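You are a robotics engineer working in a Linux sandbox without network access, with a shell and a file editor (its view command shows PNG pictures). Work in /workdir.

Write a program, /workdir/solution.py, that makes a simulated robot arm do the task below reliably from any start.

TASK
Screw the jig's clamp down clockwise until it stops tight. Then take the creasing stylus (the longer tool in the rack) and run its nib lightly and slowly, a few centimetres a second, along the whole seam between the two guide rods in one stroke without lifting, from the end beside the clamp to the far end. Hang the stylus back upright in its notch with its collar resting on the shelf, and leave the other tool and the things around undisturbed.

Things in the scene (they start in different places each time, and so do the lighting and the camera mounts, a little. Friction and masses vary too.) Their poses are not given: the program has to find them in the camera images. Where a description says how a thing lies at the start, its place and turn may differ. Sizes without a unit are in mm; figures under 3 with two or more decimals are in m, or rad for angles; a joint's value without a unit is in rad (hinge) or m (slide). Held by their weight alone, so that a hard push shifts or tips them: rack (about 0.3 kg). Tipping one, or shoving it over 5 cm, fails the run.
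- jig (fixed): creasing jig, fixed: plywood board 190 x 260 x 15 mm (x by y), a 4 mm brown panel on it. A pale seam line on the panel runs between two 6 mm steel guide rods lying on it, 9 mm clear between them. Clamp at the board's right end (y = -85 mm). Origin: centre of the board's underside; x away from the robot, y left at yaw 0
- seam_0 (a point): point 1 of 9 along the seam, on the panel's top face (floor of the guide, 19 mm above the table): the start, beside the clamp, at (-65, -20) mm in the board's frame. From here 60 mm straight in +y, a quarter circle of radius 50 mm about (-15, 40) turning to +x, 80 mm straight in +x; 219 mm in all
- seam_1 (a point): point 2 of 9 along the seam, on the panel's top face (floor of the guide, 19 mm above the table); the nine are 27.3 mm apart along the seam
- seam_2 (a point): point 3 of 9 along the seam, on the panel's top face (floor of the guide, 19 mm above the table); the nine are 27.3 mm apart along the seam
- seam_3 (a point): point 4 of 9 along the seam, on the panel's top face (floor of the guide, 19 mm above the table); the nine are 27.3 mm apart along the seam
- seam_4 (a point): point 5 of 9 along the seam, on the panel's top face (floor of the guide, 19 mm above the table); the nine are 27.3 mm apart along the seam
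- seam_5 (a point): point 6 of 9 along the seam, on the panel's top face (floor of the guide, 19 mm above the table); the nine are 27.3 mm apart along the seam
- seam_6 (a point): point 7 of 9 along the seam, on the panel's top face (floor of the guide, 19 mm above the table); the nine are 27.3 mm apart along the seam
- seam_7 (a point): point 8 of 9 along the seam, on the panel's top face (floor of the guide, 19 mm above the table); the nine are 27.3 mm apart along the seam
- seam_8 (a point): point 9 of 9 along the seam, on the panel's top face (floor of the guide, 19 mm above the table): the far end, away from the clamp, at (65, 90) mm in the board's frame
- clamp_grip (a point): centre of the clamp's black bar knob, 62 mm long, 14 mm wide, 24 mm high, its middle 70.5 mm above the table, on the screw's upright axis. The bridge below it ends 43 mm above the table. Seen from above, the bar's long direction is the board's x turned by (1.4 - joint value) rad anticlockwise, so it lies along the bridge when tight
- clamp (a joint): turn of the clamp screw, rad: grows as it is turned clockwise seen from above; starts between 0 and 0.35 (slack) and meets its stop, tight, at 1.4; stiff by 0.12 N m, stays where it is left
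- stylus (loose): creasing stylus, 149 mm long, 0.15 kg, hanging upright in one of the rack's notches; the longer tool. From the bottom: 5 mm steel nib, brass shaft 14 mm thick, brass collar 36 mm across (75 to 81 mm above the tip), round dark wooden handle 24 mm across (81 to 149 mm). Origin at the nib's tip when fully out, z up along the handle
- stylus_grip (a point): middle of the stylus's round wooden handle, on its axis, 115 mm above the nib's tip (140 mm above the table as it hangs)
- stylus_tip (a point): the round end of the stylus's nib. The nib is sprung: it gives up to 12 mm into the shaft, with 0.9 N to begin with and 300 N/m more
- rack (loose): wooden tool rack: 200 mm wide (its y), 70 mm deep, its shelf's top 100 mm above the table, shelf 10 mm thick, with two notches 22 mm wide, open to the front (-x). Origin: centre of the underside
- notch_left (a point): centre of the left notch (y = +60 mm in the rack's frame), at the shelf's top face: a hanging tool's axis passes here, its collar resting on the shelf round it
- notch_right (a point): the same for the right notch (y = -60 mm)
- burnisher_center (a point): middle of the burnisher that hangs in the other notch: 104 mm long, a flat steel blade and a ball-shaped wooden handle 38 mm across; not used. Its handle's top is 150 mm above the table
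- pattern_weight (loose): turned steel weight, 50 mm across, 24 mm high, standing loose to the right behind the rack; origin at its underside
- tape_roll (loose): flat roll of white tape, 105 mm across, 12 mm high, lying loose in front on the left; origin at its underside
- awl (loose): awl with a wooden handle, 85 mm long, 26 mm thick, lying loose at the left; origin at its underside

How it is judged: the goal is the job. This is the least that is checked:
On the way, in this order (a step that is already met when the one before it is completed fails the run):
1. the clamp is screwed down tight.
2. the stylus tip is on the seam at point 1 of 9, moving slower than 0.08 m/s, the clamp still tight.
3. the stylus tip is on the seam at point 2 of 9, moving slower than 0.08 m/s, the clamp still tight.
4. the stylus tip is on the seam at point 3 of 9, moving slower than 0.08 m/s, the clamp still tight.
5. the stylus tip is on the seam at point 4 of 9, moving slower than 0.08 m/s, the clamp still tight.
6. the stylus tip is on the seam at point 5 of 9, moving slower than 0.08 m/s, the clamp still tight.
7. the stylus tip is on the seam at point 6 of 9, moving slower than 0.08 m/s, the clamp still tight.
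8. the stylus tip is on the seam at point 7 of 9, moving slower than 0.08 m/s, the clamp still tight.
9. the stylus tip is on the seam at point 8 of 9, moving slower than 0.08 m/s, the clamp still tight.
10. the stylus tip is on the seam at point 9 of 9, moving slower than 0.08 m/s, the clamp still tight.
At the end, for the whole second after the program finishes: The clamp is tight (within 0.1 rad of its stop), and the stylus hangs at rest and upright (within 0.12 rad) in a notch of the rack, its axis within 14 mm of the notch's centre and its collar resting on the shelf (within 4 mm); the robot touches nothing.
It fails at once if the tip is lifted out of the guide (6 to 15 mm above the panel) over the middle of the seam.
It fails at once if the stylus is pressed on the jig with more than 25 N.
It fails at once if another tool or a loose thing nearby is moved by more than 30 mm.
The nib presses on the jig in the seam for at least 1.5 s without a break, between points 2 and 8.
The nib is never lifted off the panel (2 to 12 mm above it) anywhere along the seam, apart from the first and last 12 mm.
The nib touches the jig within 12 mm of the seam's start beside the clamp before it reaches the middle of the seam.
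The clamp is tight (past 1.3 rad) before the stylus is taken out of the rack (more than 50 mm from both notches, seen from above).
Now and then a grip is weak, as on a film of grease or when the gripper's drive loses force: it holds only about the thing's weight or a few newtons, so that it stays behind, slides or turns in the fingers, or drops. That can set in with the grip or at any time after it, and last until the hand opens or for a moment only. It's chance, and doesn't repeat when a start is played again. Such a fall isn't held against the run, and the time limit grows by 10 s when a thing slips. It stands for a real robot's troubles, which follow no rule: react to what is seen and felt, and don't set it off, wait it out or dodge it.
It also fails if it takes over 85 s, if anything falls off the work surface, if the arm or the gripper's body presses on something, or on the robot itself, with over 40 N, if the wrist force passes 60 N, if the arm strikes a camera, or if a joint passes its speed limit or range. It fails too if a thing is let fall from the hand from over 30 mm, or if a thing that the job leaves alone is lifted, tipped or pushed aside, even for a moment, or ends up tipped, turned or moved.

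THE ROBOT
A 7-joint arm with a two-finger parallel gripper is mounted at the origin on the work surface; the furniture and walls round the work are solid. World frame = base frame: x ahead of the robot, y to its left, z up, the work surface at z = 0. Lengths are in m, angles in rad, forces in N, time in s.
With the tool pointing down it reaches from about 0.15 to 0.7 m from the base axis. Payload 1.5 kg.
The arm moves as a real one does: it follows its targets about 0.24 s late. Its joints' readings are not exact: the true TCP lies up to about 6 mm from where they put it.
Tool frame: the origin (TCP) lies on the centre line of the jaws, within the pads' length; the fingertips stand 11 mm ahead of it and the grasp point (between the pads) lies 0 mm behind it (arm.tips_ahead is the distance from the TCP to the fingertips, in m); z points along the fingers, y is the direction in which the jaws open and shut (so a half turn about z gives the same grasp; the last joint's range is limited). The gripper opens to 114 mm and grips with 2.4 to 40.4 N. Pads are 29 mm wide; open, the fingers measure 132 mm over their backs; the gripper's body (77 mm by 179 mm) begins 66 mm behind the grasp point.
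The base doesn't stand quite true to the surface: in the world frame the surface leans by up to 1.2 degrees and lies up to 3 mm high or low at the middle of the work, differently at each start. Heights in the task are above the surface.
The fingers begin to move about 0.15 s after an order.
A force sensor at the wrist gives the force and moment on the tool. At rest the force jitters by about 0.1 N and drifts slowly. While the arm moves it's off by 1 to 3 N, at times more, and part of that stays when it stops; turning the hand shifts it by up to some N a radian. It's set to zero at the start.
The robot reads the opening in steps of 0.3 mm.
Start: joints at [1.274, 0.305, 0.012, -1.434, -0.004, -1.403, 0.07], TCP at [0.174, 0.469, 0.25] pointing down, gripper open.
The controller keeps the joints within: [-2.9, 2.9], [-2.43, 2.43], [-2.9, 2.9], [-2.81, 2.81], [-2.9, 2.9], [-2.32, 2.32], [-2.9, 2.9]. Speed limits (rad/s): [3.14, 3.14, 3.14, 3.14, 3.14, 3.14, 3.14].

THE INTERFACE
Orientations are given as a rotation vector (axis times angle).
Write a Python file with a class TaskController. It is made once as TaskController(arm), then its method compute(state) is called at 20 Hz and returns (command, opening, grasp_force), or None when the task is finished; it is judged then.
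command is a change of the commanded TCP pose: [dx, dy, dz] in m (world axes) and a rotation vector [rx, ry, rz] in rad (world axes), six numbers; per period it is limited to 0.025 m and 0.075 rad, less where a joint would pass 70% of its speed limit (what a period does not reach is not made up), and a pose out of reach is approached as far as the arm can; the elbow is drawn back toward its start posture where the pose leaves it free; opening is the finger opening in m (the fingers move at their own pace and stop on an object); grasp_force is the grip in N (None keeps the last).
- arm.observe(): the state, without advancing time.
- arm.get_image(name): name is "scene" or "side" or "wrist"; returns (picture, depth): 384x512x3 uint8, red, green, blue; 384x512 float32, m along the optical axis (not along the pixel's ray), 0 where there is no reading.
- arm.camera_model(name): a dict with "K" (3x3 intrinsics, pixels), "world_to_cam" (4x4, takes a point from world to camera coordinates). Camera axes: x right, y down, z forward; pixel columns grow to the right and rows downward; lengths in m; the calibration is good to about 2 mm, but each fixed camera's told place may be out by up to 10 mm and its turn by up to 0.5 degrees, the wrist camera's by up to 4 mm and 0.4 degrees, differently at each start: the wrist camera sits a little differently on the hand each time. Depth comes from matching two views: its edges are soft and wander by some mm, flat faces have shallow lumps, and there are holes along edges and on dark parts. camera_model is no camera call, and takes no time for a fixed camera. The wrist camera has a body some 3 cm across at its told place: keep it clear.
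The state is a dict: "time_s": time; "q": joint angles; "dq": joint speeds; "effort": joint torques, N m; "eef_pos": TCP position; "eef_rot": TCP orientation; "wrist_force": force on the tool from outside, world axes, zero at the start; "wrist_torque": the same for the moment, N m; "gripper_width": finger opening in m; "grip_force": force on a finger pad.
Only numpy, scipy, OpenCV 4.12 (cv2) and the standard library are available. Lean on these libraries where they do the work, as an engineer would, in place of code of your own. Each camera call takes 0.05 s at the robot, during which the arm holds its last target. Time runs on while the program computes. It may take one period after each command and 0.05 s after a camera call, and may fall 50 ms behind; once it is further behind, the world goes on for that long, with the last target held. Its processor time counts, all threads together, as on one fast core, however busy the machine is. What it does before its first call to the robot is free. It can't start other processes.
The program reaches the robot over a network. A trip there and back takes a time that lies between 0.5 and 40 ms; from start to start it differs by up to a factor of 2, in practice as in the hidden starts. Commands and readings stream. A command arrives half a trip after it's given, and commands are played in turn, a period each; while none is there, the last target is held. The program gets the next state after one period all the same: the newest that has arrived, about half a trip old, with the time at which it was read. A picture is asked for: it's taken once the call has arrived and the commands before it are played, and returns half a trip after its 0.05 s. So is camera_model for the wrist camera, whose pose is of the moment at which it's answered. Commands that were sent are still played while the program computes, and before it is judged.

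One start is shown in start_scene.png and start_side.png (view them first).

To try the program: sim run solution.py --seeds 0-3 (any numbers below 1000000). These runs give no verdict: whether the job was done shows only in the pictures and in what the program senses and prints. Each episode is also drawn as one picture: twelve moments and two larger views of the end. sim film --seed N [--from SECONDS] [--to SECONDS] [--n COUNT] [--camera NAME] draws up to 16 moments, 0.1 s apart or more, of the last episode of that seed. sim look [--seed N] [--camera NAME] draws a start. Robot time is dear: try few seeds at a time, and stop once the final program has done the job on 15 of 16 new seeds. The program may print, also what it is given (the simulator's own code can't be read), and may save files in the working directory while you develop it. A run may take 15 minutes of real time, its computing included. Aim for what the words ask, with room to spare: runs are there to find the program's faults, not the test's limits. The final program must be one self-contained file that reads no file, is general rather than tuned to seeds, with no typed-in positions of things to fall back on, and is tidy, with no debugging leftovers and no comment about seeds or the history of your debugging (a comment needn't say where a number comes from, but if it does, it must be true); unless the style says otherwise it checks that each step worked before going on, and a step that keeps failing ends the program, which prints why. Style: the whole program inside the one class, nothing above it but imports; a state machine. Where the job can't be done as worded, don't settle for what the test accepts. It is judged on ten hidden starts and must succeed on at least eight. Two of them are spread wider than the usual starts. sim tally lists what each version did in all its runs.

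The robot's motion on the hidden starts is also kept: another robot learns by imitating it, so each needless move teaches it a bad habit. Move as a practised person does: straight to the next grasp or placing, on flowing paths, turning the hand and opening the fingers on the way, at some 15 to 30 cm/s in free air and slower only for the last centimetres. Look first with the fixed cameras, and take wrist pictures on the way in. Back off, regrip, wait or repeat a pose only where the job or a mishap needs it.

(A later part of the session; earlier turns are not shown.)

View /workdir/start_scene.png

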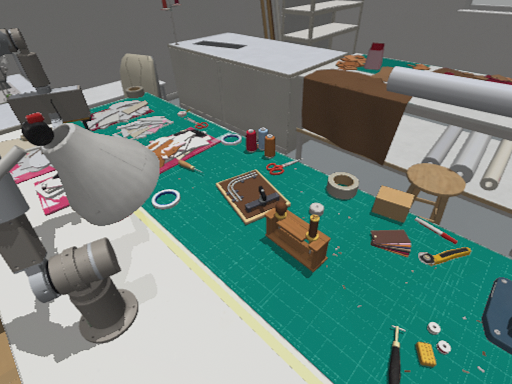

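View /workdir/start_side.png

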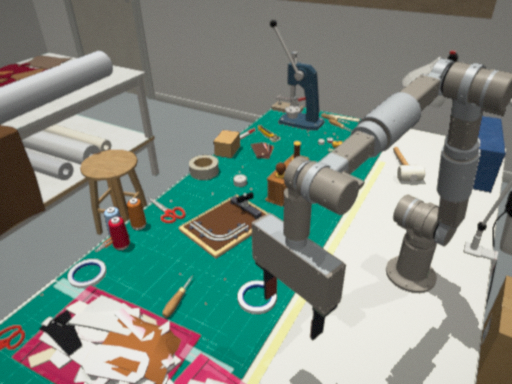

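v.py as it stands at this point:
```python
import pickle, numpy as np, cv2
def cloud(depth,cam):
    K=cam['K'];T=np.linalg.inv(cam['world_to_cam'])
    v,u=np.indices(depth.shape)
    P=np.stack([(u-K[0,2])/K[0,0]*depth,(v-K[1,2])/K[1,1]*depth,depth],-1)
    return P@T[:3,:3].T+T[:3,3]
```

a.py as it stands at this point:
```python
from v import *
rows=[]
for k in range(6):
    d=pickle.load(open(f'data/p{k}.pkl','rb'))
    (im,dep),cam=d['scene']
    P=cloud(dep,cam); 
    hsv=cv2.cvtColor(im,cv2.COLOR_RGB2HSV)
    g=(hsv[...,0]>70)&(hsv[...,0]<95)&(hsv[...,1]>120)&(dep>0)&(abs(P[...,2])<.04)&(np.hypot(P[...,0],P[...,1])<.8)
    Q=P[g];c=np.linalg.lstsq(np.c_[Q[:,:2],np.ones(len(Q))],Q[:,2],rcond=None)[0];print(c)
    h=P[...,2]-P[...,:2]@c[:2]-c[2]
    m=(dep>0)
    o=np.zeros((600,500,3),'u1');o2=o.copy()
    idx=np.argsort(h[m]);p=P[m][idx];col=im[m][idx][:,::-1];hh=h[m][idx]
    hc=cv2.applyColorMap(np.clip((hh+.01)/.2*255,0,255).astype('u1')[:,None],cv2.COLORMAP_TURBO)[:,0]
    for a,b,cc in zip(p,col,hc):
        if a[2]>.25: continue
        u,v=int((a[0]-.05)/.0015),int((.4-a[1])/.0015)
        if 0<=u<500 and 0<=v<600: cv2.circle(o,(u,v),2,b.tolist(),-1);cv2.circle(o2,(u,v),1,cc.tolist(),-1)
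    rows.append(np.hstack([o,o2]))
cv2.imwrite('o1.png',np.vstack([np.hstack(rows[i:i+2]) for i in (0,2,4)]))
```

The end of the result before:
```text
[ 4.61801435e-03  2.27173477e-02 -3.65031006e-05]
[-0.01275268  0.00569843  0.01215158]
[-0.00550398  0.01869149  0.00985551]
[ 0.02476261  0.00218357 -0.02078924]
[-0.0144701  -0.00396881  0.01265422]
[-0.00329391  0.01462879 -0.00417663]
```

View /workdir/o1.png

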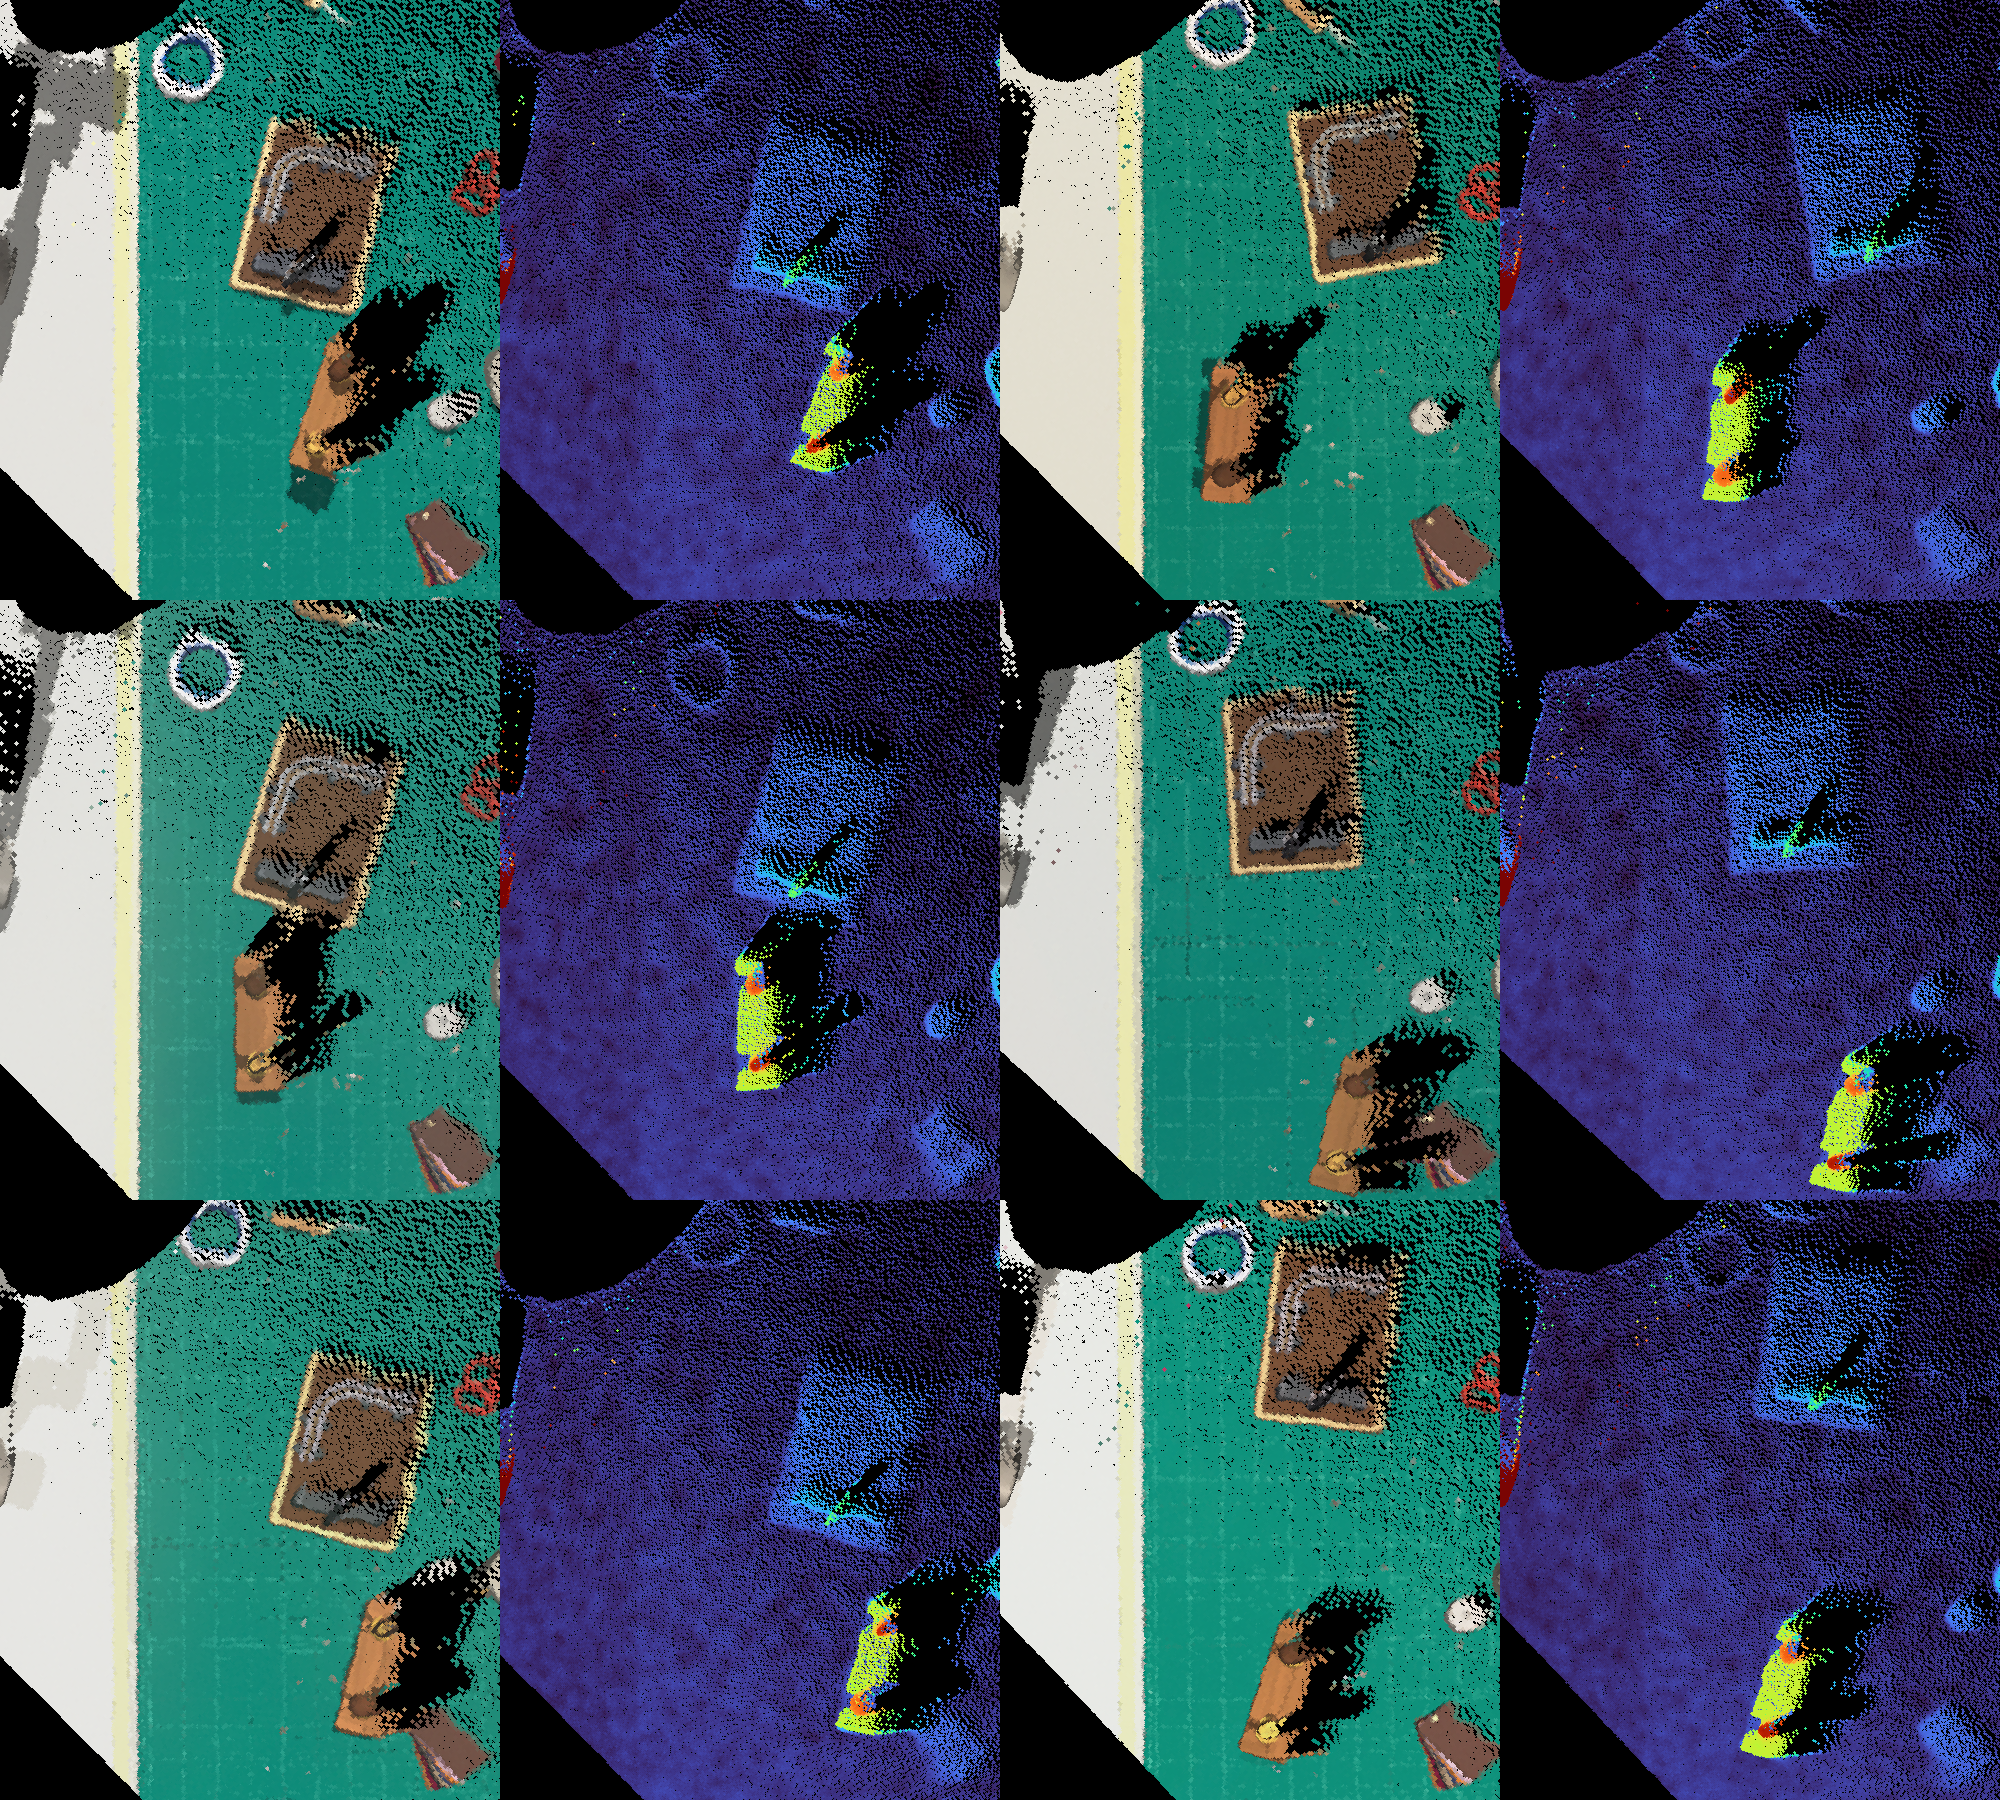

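```bash
cd /workdir; cat > coarse.py <<'E'
import numpy as np, cv2
from scipy.spatial.transform import Rotation as R
def cloud(depth,cam):
    K=cam['K'];T=np.linalg.inv(cam['world_to_cam'])
    v,u=np.indices(depth.shape)
    P=np.stack([(u-K[0,2])/K[0,0]*depth,(v-K[1,2])/K[1,1]*depth,depth],-1)
    return P@T[:3,:3].T+T[:3,3]
def coarse(im,dep,cam):
    P=cloud(dep,cam); r=np.hypot(P[...,0],P[...,1])
    ok=(dep>0)&(r>.2)&(r<.85)&(P[...,0]>.1)
    Q=P[ok&(abs(P[...,2])<.04)][::7];A=np.c_[Q[:,:2],np.ones(len(Q))];k=np.ones(len(Q),bool)
    for t in (.015,.008,.005,.004):
        c=np.linalg.lstsq(A[k],Q[k,2],rcond=None)[0];k=abs(A@c-Q[:,2])<t
    h=P[...,2]-P[...,:2]@c[:2]-c[2]
    f=im.astype(float);warm=(f[...,0]>1.08*f[...,1])&(f[...,1]>f[...,2])
    out={}
    for name,m,size in (('jig',ok&warm&(h>.006)&(h<.035),(.19,.26)),('rack',ok&warm&(h>.088)&(h<.112),(.06,.2))):
        n,l=cv2.connectedComponents(cv2.morphologyEx(m.astype('u1'),cv2.MORPH_CLOSE,np.ones((3,3))))
        best=None
        for i in np.nonzero(np.bincount(l.ravel())>150)[0][1:]:
            p=P[(l==i)&m]
            (x,y),(a,b),ang=cv2.minAreaRect(p[:,:2].astype('f4'))
            if a>b:a,b,ang=b,a,ang+90
            e=abs(a-size[0])+abs(b-size[1])
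            if best is None or e<best[0]:best=(e,x,y,np.radians((ang+90)%180-90),a,b)
        out[name]=best
    x,y=out['rack'][1:3]
    m=ok&(h>.155)&(h<.19)&(np.hypot(P[...,0]-x,P[...,1]-y)<.11)
    out['stylus']=np.median(P[m],0)
    return out
if __name__=='__main__':
    import pickle
    np.set_printoptions(precision=3,suppress=True)
    for k in range(6):
        d=pickle.load(open(f'data/p{k}.pkl','rb'));(im,dep),cam=d['scene']
        print({a:np.array(b) for a,b in coarse(im,dep,cam).items()})
E
python coarse.py
sed '/^if __name__/,$d' coarse.py > probe2.py; cat >> probe2.py <<'E'
import pickle,os
class TaskController:
    def __init__(s, arm):
        s.arm=arm; s.g=None; s.log=[]; s.pics=[]; s.w=.114; s.f=20
    def compute(s, st):
        s.st=st
        if s.g is None:
            s.p=st['eef_pos'].copy(); s.R=R.from_rotvec(st['eef_rot']); s.g=s.run()
        try: p,r=next(s.g)
        except StopIteration:
            pickle.dump((s.log,s.pics),open('data/q%d.pkl'%len([f for f in os.listdir('data') if f[0]=='q']),'wb'));return None
        c=np.r_[p-s.p,(r*s.R.inv()).as_rotvec()]; s.p=p;s.R=r
        s.log.append((st,p,r.as_rotvec()))
        return c,s.w,s.f
    def go(s,p,yaw,T,w=8):
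        p0=s.p;r0=s.R;r=R.from_euler('z',yaw)*R.from_euler('x',np.pi);dv=(r*r0.inv()).as_rotvec();n=int(T*20)
        for i in range(1,n+1):
            u=i/n;u=u**3*(10-15*u+6*u*u)
            yield p0+(np.array(p)-p0)*u,R.from_rotvec(dv*u)*r0
        for i in range(w): yield s.p,s.R
    def pic(s,n='wrist'):
        t0=s.arm.observe()['time_s'];a=s.arm.get_image(n);t1=s.arm.observe()['time_s'];c=s.arm.camera_model(n);st=s.arm.observe()
        print(s.st['time_s'],t0,t1,st['time_s'])
        s.pics.append((a,c,st));return a,c
    def run(s):
        a,c=s.pic('scene');o=coarse(*a,c)
        _,x,y,yaw,_,_=o['jig'];Rj=R.from_euler('z',yaw)
        k=np.array([x,y,0])+Rj.apply([0,-.085,0]);s.w=.06
        yield from s.go(k+[0,0,.2],yaw+1.22,2.5);s.pic()
        yield from s.go(k+[0,0,.12],yaw+1.22,1);s.pic()
        yield from s.go(k+[0,0,.14],yaw,1.5);s.pic()
        yield from s.go(k+[0,0,.26],yaw,1,0)
        t=o['stylus'];ry=o['rack'][3]
        yield from s.go([t[0],t[1],.26],ry,1.5);s.pic()
        yield from s.go([t[0],t[1],.205],ry,1);s.pic()
        yield from s.go([t[0]-.08,t[1],.205],ry,1);s.pic()
        yield from s.go([t[0]-.08,t[1],.225],ry+1.5,1.5);s.pic();s.pic('scene')
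E
sim run probe2.py --seeds 0-3 | cut -c1-200
cat > a.py <<'E'
from v import *
for k in range(4):
    log,pics=pickle.load(open(f'data/q{k}.pkl','rb'))
    ims=[p[0][0][...,::-1] for p in pics[1:]]
    cv2.imwrite(f'o{k}.png',np.vstack([np.hstack(ims[:4]),np.hstack(ims[4:8])]))
E
python a.py
```

View /workdir/o0.png

View /workdir/o3.png

```text
{'jig': array([ 0.004,  0.517,  0.076, -0.249,  0.19 ,  0.264]), 'rack': array([ 0.009,  0.547, -0.21 , -0.298,  0.067,  0.198]), 'stylus': array([ 0.518, -0.272,  0.165])}
{'jig': array([0.004, 0.594, 0.119, 0.177, 0.189, 0.257]), 'rack': array([ 0.012,  0.397, -0.25 , -0.084,  0.068,  0.204]), 'stylus': array([ 0.395, -0.198,  0.172])}
{'jig': array([ 0.022,  0.524,  0.057, -0.301,  0.192,  0.28 ]), 'rack': array([ 0.015,  0.439, -0.232,  0.009,  0.07 ,  0.206]), 'stylus': array([ 0.432, -0.298,  0.169])}
{'jig': array([0.007, 0.486, 0.125, 0.052, 0.193, 0.264]), 'rack': array([ 0.013,  0.574, -0.385, -0.258,  0.071,  0.202]), 'stylus': array([ 0.548, -0.445,  0.16 ])}
{'jig': array([ 0.005,  0.574,  0.019, -0.224,  0.19 ,  0.264]), 'rack': array([ 0.016,  0.615, -0.298, -0.262,  0.069,  0.206]), 'stylus': array([ 0.621, -0.245,  0.17 ])}
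{'jig': array([ 0.015,  0.545,  0.193, -0.13 ,  0.196,  0.269]), 'rack': array([ 0.019,  0.474, -0.335, -0.297,  0.07 ,  0.208]), 'stylus': array([ 0.446, -0.397,  0.158])}
seed 0: ran (15.68 s)
  peaks (forces smoothed over 0.04 s; joint_speed as a share of its limit): {'wrist_N': 1.35, 'joint_speed': 0.47}
  printed:
    0.0 0.0 0.0583 0.0583
    2.9583 2.9583 3.0167 3.025
    4.425 4.425 4.4833 4.4917
    6.3917 6.3917 6.45 6.4583
    9.3583 9.3583 9.4167 9.425
    10.825 10.825 10.8833 10.8917
    12.2917 12.2917 12.3583 12.3583
    14.2583 14.2583 14.325 14.325
    14.2583 14.325 14.3833 14.3833
seed 1: ran (15.6 s)
  peaks (forces smoothed over 0.04 s; joint_speed as a share of its limit): {'wrist_N': 1.13, 'joint_speed': 0.48}
  printed:
    0.0 0.0 0.05 0.05
    2.95 2.95 3.0083 3.0083
    4.4083 4.4083 4.4667 4.4667
    6.3667 6.3667 6.4167 6.425
    9.325 9.325 9.375 9.375
    10.775 10.775 10.8333 10.8333
    12.2333 12.2333 12.2917 12.2917
    14.1917 14.1917 14.2417 14.25
    14.1917 14.25 14.3 14.3
seed 2: ran (15.61 s)
  peaks (forces smoothed over 0.04 s; joint_speed as a share of its limit): {'wrist_N': 1.03, 'joint_speed': 0.46}
  printed:
    0.0 0.0 0.05 0.05
    2.95 2.95 3.0083 3.0083
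    4.4083 4.4083 4.4667 4.4667
    6.3667 6.3667 6.4167 6.425
    9.325 9.325 9.375 9.3833
    10.7833 10.7833 10.8333 10.8417
    12.2417 12.2417 12.2917 12.2917
    14.1917 14.1917 14.25 14.25
    14.1917 14.25 14.3083 14.3083
seed 3: ran (15.59 s)
  peaks (forces smoothed over 0.04 s; joint_speed as a share of its limit): {'wrist_N': 1.64, 'joint_speed': 0.46}
  printed:
    0.0 0.0 0.05 0.05
    2.95 2.95 3.0083 3.0083
    4.4083 4.4083 4.4583 4.4667
    6.3667 6.3667 6.4167 6.4167
    9.3167 9.3167 9.375 9.375
    10.775 10.775 10.825 10.825
    12.225 12.225 12.2833 12.2833
    14.1833 14.1833 14.2333 14.2417
    14.1833 14.2417 14.2917 14.2917
seed 0 drawn, picture: /workdir/pics/film_10_0.png
seed 1 drawn, picture: /workdir/pics/film_10_1.png
seed 2 drawn, picture: /workdir/pics/film_10_2.png
seed 3 drawn, picture: /workdir/pics/film_10_3.png
4 run
```

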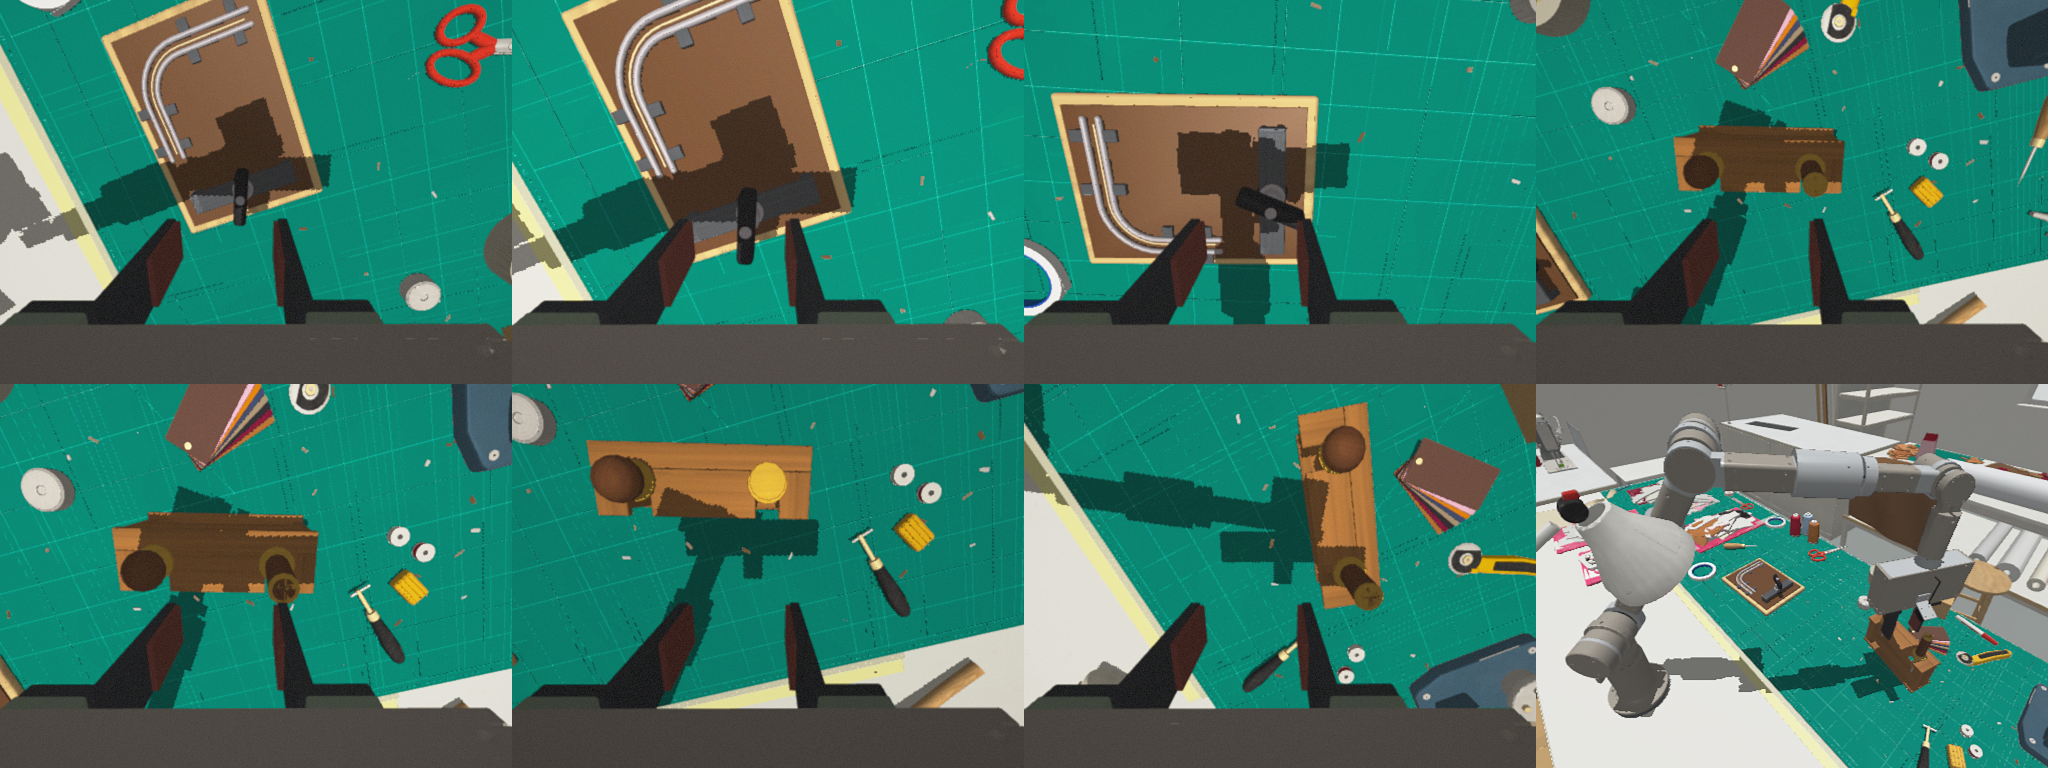

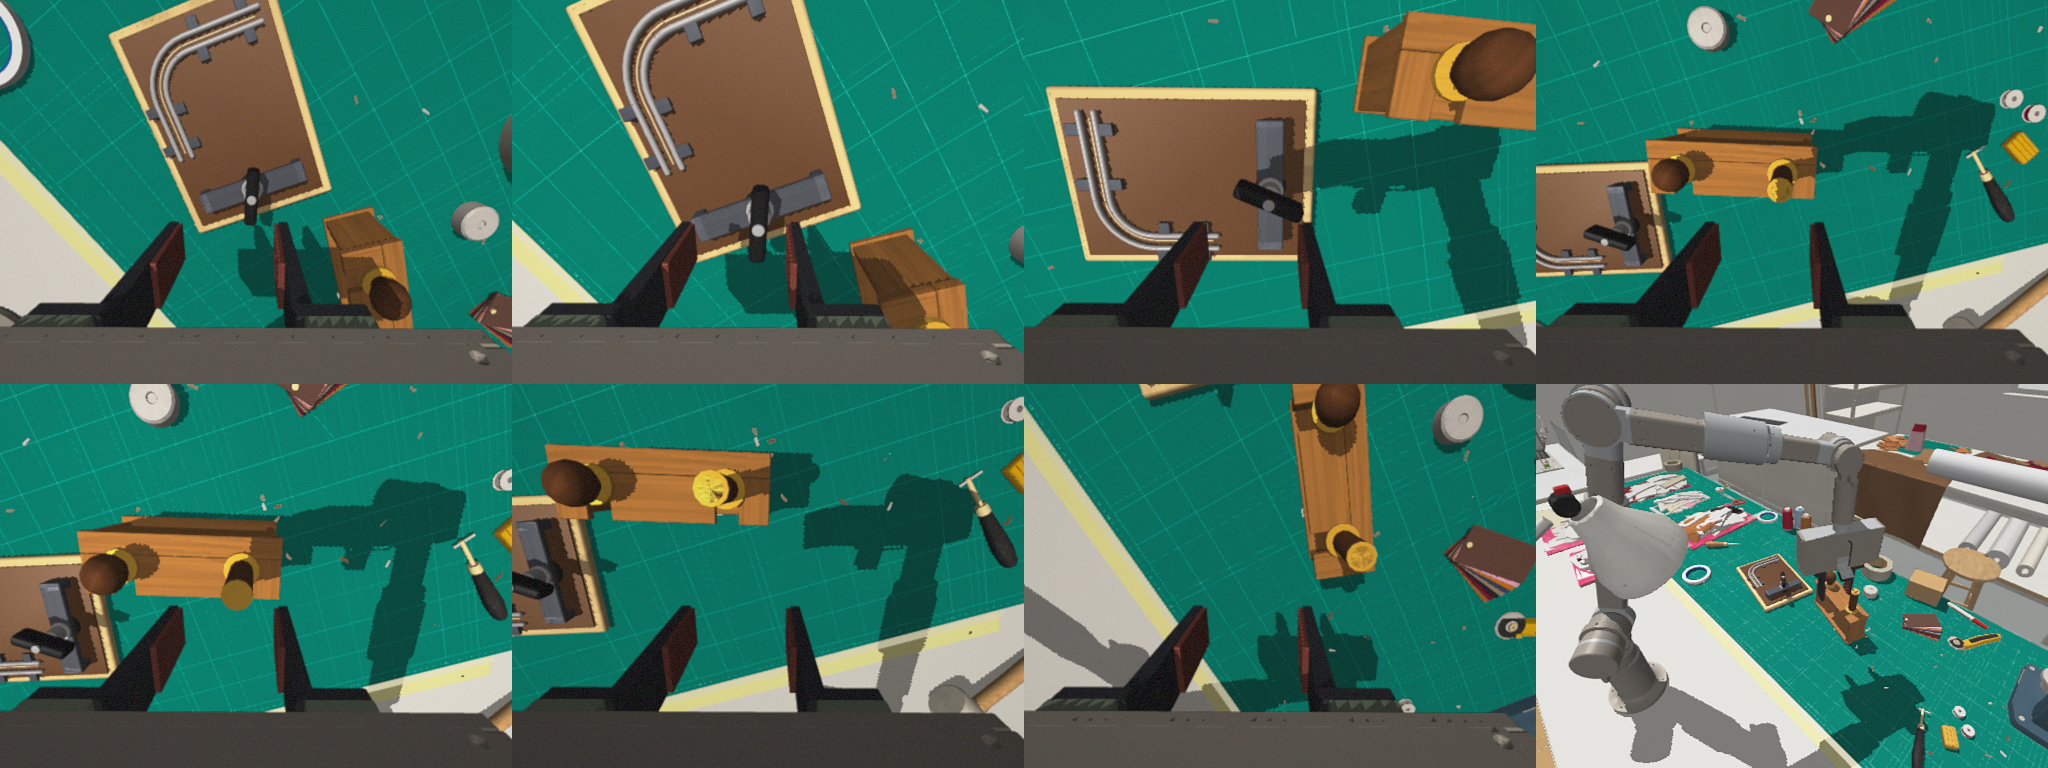

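```bash
cd /workdir; cat > a.py <<'E'
from v import *
from scipy.spatial.transform import Rotation as R
from scipy.optimize import least_squares
np.set_printoptions(precision=4,suppress=True,linewidth=170)
Q=[];X=[]
for k in range(4):
    log,pics=pickle.load(open(f'data/q{k}.pkl','rb'))
    print(k)
    for a,c,st in pics[1:-1]:
        l=[l for l in log if l[0]['time_s']<st['time_s']-.06][-1]
        print(l[1],(st['eef_pos']-l[1])*1000,(R.from_rotvec(st['eef_rot'])*R.from_rotvec(l[2]).inv()).as_rotvec(),st['q'].round(2),st['wrist_force'].round(1),st['wrist_torque'].round(2))
    Q+=[l[0]['q'] for l in log[::4]];X+=[l[0]['eef_pos'] for l in log[::4]]
    if k==1:
        for l in log[40:95:2]: print(l[0]['time_s'],l[1],l[0]['eef_pos'],l[0]['wrist_force'])
ims=[]
for k in (0,3):
  log,pics=pickle.load(open(f'data/q{k}.pkl','rb'))
  r=[]
  for i in (1,2,4,5):
    (im,dep),cam,_=pics[i];P=cloud(dep,cam)
    h=cv2.applyColorMap(np.clip((P[...,2]+.01)/(.1 if i<3 else .2)*255,0,255).astype('u1'),cv2.COLORMAP_TURBO);h[dep==0]=0
    r.append(h)
  ims.append(np.hstack(r))
cv2.imwrite('o1.png',np.vstack(ims))
pickle.dump((np.array(Q),np.array(X)),open('data/fk.pkl','wb'))
E
python a.py
```

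View /workdir/o1.png

```text
0
[0.4905 0.04   0.2   ] [1.8382 0.7506 1.6285] [ 0.0006 -0.0049 -0.0002] [ 0.31  0.35 -0.21 -1.52  0.08 -1.27 -1.19] [ 0.2 -0.2 -0.3] [-0.01 -0.01  0.01]
[0.4905 0.04   0.12  ] [1.8809 0.3643 2.2531] [ 0.0009 -0.0059 -0.0014] [ 0.25  0.41 -0.13 -1.66  0.06 -1.07 -1.17] [ 0.1 -0.   0. ] [ 0.01 -0.01  0.01]
[0.4905 0.04   0.14  ] [1.2578 0.3498 0.1886] [-0.0065  0.0012  0.0003] [ 0.34  0.42 -0.26 -1.61  0.11 -1.13  0.01] [ 0.4 -0.3 -0.3] [-0.02 -0.01  0.01]
[ 0.5483 -0.4449  0.26  ] [-1.4293 35.2211  3.3103] [-0.0069 -0.0022  0.0043] [-0.58  0.81 -0.04 -0.59  0.03 -1.74 -0.35] [-0.2 -0.6 -0.3] [-0.03 -0.02 -0.01]
[ 0.5483 -0.4449  0.205 ] [-2.1212 33.3942  2.4008] [-0.0061 -0.0012  0.0005] [-0.6   0.78  0.02 -0.78 -0.02 -1.58 -0.33] [ 0.2 -0.6 -0.1] [-0.02 -0.02  0.  ]
[ 0.4683 -0.4449  0.205 ] [-1.7787 32.8557  2.0383] [-0.0071 -0.0022  0.0002] [-0.68  0.61  0.02 -1.09 -0.01 -1.44 -0.4 ] [ 0.3 -0.5 -0.2] [-0.01 -0.03 -0.01]
[ 0.4683 -0.4449  0.225 ] [-2.8572 33.2879  2.5439] [-0.0003 -0.0062 -0.1208] [-0.81  0.57  0.25 -1.09 -0.13 -1.49 -1.71] [ 0.2 -0.1 -0.5] [-0.01 -0.01  0.  ]
1
[ 0.4993 -0.0247  0.1999] [3.4398 2.5609 1.2948] [ 0.0003 -0.0026 -0.0006] [ 0.21  0.39 -0.26 -1.48  0.1  -1.28 -0.98] [ 0.5  0.3 -0.2] [ 0.04 -0.01 -0.01]
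[ 0.4993 -0.0247  0.12  ] [ 3.2454 -0.3273  1.9636] [-0.0007 -0.0037 -0.0051] [ 0.13  0.43 -0.16 -1.63  0.07 -1.08 -0.96] [ 0.4  0.  -0.3] [-0.01 -0.01  0.01]
[ 0.4993 -0.0247  0.1401] [ 3.3774 -0.2448  0.2732] [-0.0051  0.0008 -0.0038] [ 0.21  0.44 -0.27 -1.58  0.12 -1.14  0.22] [ 1.3 -1.8 -0.2] [-0.07 -0.05 -0.02]
[ 0.4322 -0.2979  0.2599] [4.0795 0.9406 2.5103] [-0.0042 -0.003   0.001 ] [-0.45  0.38 -0.12 -1.3   0.04 -1.46 -0.58] [ 1.2 -1.3  0.2] [-0.06 -0.04 -0.01]
[ 0.4322 -0.2979  0.205 ] [ 3.4147 -0.3346  1.7494] [-0.0035 -0.0015 -0.0035] [-0.49  0.4  -0.07 -1.42  0.02 -1.32 -0.56] [ 1.3 -1.4  0.3] [-0.05 -0.04 -0.01]
[ 0.3522 -0.2979  0.205 ] [3.6514 0.0477 1.9643] [-0.0033 -0.0024 -0.004 ] [-0.56  0.26 -0.08 -1.62  0.02 -1.26 -0.65] [ 1.5 -1.  -0.1] [-0.04 -0.04 -0.01]
[ 0.3522 -0.2979  0.225 ] [ 2.7194 -0.383   2.0642] [ 0.0013 -0.004  -0.1257] [-0.69  0.22  0.08 -1.6  -0.01 -1.32 -2.  ] [-0.3  0.2 -0.1] [0.01 0.04 0.01]
2.0583 [ 0.4849 -0.0031  0.2021] [0.4481 0.055  0.211 ] [ 0.7095 -0.1733 -0.0571]
2.1583 [ 0.492  -0.0138  0.201 ] [0.463  0.0305 0.2089] [ 0.1367  0.2137 -0.5388]
2.2583 [ 0.4965 -0.0204  0.2004] [0.475  0.0096 0.2073] [ 0.8528 -0.394   0.3751]
2.3583 [ 0.4986 -0.0237  0.2001] [ 0.4843 -0.0054  0.2058] [ 0.3234 -0.2377 -0.4335]
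2.4583 [ 0.4992 -0.0246  0.2   ] [ 0.4909 -0.0163  0.2048] [ 0.5432 -0.3736 -0.4313]
2.5583 [ 0.4993 -0.0247  0.2   ] [ 0.4958 -0.0219  0.204 ] [ 0.582  -0.4262  0.1347]
2.6583 [ 0.4993 -0.0247  0.2   ] [ 0.4991 -0.0239  0.2032] [ 0.6215 -0.1858 -0.1395]
2.7583 [ 0.4993 -0.0247  0.2   ] [ 0.5009 -0.0245  0.2026] [ 0.5745  0.0618 -0.3822]
2.8583 [ 0.4993 -0.0247  0.2   ] [ 0.5017 -0.0243  0.2022] [ 0.2768 -0.2693  0.0279]
2.9583 [ 0.4993 -0.0247  0.1999] [ 0.5023 -0.023   0.2017] [ 0.464  -0.0987  0.0635]
3.125 [ 0.4993 -0.0247  0.1979] [ 0.5031 -0.0234  0.2009] [ 0.569  -0.085  -0.3909]
3.225 [ 0.4993 -0.0247  0.1917] [ 0.5036 -0.0239  0.2008] [ 0.4774 -0.347  -0.1615]
3.325 [ 0.4993 -0.0247  0.1812] [ 0.5042 -0.0245  0.2005] [ 0.5976 -0.306   0.1744]
3.425 [ 0.4993 -0.0247  0.1675] [ 0.5038 -0.0248  0.1969] [ 0.2676 -0.2008  0.1924]
3.525 [ 0.4993 -0.0247  0.1525] [ 0.5033 -0.0249  0.1911] [ 0.6685  0.012  -0.2364]
3.625 [ 0.4993 -0.0247  0.1388] [ 0.5027 -0.0251  0.1817] [ 0.1305 -0.4161 -0.3555]
3.725 [ 0.4993 -0.0247  0.1283] [ 0.5018 -0.0249  0.1686] [-0.1575 -0.1458 -0.0141]
3.825 [ 0.4993 -0.0247  0.1221] [ 0.5015 -0.0249  0.1552] [ 0.8938 -0.2209 -0.068 ]
3.925 [ 0.4993 -0.0247  0.1201] [ 0.5017 -0.0249  0.1432] [ 0.0894  0.1307 -0.4759]
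4.025 [ 0.4993 -0.0247  0.12  ] [ 0.502  -0.0249  0.1336] [ 0.2368  0.3722 -0.31  ]
4.125 [ 0.4993 -0.0247  0.12  ] [ 0.5021 -0.0249  0.1276] [ 0.4894 -0.5012 -0.3892]
4.225 [ 0.4993 -0.0247  0.12  ] [ 0.5023 -0.025   0.1246] [ 0.61   -0.246  -0.1118]
4.325 [ 0.4993 -0.0247  0.12  ] [ 0.5025 -0.025   0.1232] [ 0.3748 -0.0668 -0.3231]
4.425 [ 0.4993 -0.0247  0.12  ] [ 0.5025 -0.025   0.1224] [ 0.3022 -0.044  -0.2334]
4.5917 [ 0.4993 -0.0247  0.1202] [ 0.5024 -0.025   0.1214] [ 0.5355 -0.076  -0.1875]
4.6917 [ 0.4993 -0.0247  0.1207] [ 0.5024 -0.025   0.121 ] [ 0.2707 -0.1985 -0.0345]
4.7917 [ 0.4993 -0.0247  0.1217] [ 0.5024 -0.025   0.1208] [ 0.2874 -0.1989 -0.1836]
4.8917 [ 0.4993 -0.0247  0.1233] [ 0.5024 -0.025   0.1207] [ 0.4891 -0.1039 -0.0487]
2
[0.6088 0.035  0.2   ] [2.3195 0.5418 1.9084] [ 0.0027 -0.0006  0.0011] [ 0.15  0.6  -0.07 -1.12  0.04 -1.42 -1.31] [0.2 0.3 0. ] [ 0.   -0.01  0.01]
[0.6088 0.035  0.12  ] [3.6217 0.3224 2.1562] [ 0.0028 -0.0044 -0.0003] [ 0.12  0.64 -0.02 -1.27  0.01 -1.23 -1.3 ] [ 0.2  0.3 -0.1] [-0.    0.01 -0.  ]
[0.6088 0.035  0.14  ] [ 2.989   0.4141 -0.961 ] [-0.0041  0.0009  0.0014] [ 0.2   0.66 -0.16 -1.21  0.1  -1.28 -0.13] [-1.   0.2 -0. ] [-0.    0.01  0.  ]
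[ 0.3947 -0.1979  0.26  ] [3.919  0.4525 2.0114] [-0.0037 -0.0033  0.0024] [-0.22  0.21 -0.2  -1.54  0.04 -1.4  -0.34] [-1.3 -0.1  0.1] [-0.01 -0.   -0.  ]
[ 0.3947 -0.1979  0.205 ] [3.6152 0.0102 1.8368] [-0.0039 -0.0026  0.0013] [-0.27  0.23 -0.14 -1.66  0.03 -1.25 -0.33] [-1.2  0.1 -0. ] [-0.02  0.02  0.01]
[ 0.3147 -0.1979  0.205 ] [3.8376 0.1619 1.9588] [-0.004  -0.003   0.0016] [-0.32  0.07 -0.15 -1.84  0.01 -1.22 -0.39] [-1.1  0.1  0.2] [-0.01 -0.   -0.01]
[ 0.3147 -0.1979  0.225 ] [3.0688 0.1305 1.5206] [ 0.0027 -0.0033 -0.1186] [-0.4   0.05 -0.08 -1.81  0.01 -1.28 -1.77] [0.2 0.2 0.2] [ 0.01  0.02 -0.02]
3
[ 0.4961 -0.0065  0.2   ] [ 1.7884  1.7926 -0.3878] [-0.0027 -0.0033  0.0033] [ 0.24  0.37 -0.25 -1.5   0.09 -1.27 -0.99] [-0.1 -0.3 -0.3] [ 0.01  0.01 -0.01]
[ 0.4961 -0.0065  0.12  ] [ 1.7392 -0.6513  0.3109] [-0.0029 -0.0045 -0.0015] [ 0.17  0.42 -0.15 -1.65  0.07 -1.07 -0.97] [0.1 0.1 0.2] [-0.01  0.01  0.  ]
[ 0.4961 -0.0065  0.14  ] [ 1.4811 -0.5625 -1.3626] [-0.0064  0.0038  0.0002] [ 0.25  0.43 -0.27 -1.6   0.12 -1.13  0.2 ] [-0.4 -0.5 -0.2] [-0.01 -0.   -0.  ]
[ 0.5183 -0.2717  0.26  ] [3.451  2.7469 0.3766] [-0.004   0.      0.0069] [-0.37  0.53 -0.09 -1.09  0.04 -1.53 -0.16] [-0.2  0.6  0.1] [ 0.07 -0.06 -0.02]
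[ 0.5183 -0.2717  0.205 ] [ 1.7638 -0.6749  0.3321] [-0.0056  0.0013  0.0005] [-0.4   0.53 -0.03 -1.22  0.01 -1.39 -0.14] [-0.5 -0.5  0. ] [-0.02 -0.01 -0.01]
[ 0.4383 -0.2717  0.205 ] [ 1.412  -1.0572  0.2349] [-0.0052  0.0018 -0.0011] [-0.45  0.37 -0.05 -1.46  0.01 -1.3  -0.2 ] [-0.3 -0.3 -0.2] [-0.01 -0.    0.  ]
[ 0.4383 -0.2717  0.225 ] [ 1.1029 -0.787   0.5529] [-0.0024 -0.0056 -0.1202] [-0.6   0.33  0.15 -1.46 -0.05 -1.35 -1.53] [ 0.2 -0.1 -0. ] [0.   0.01 0.  ]
```

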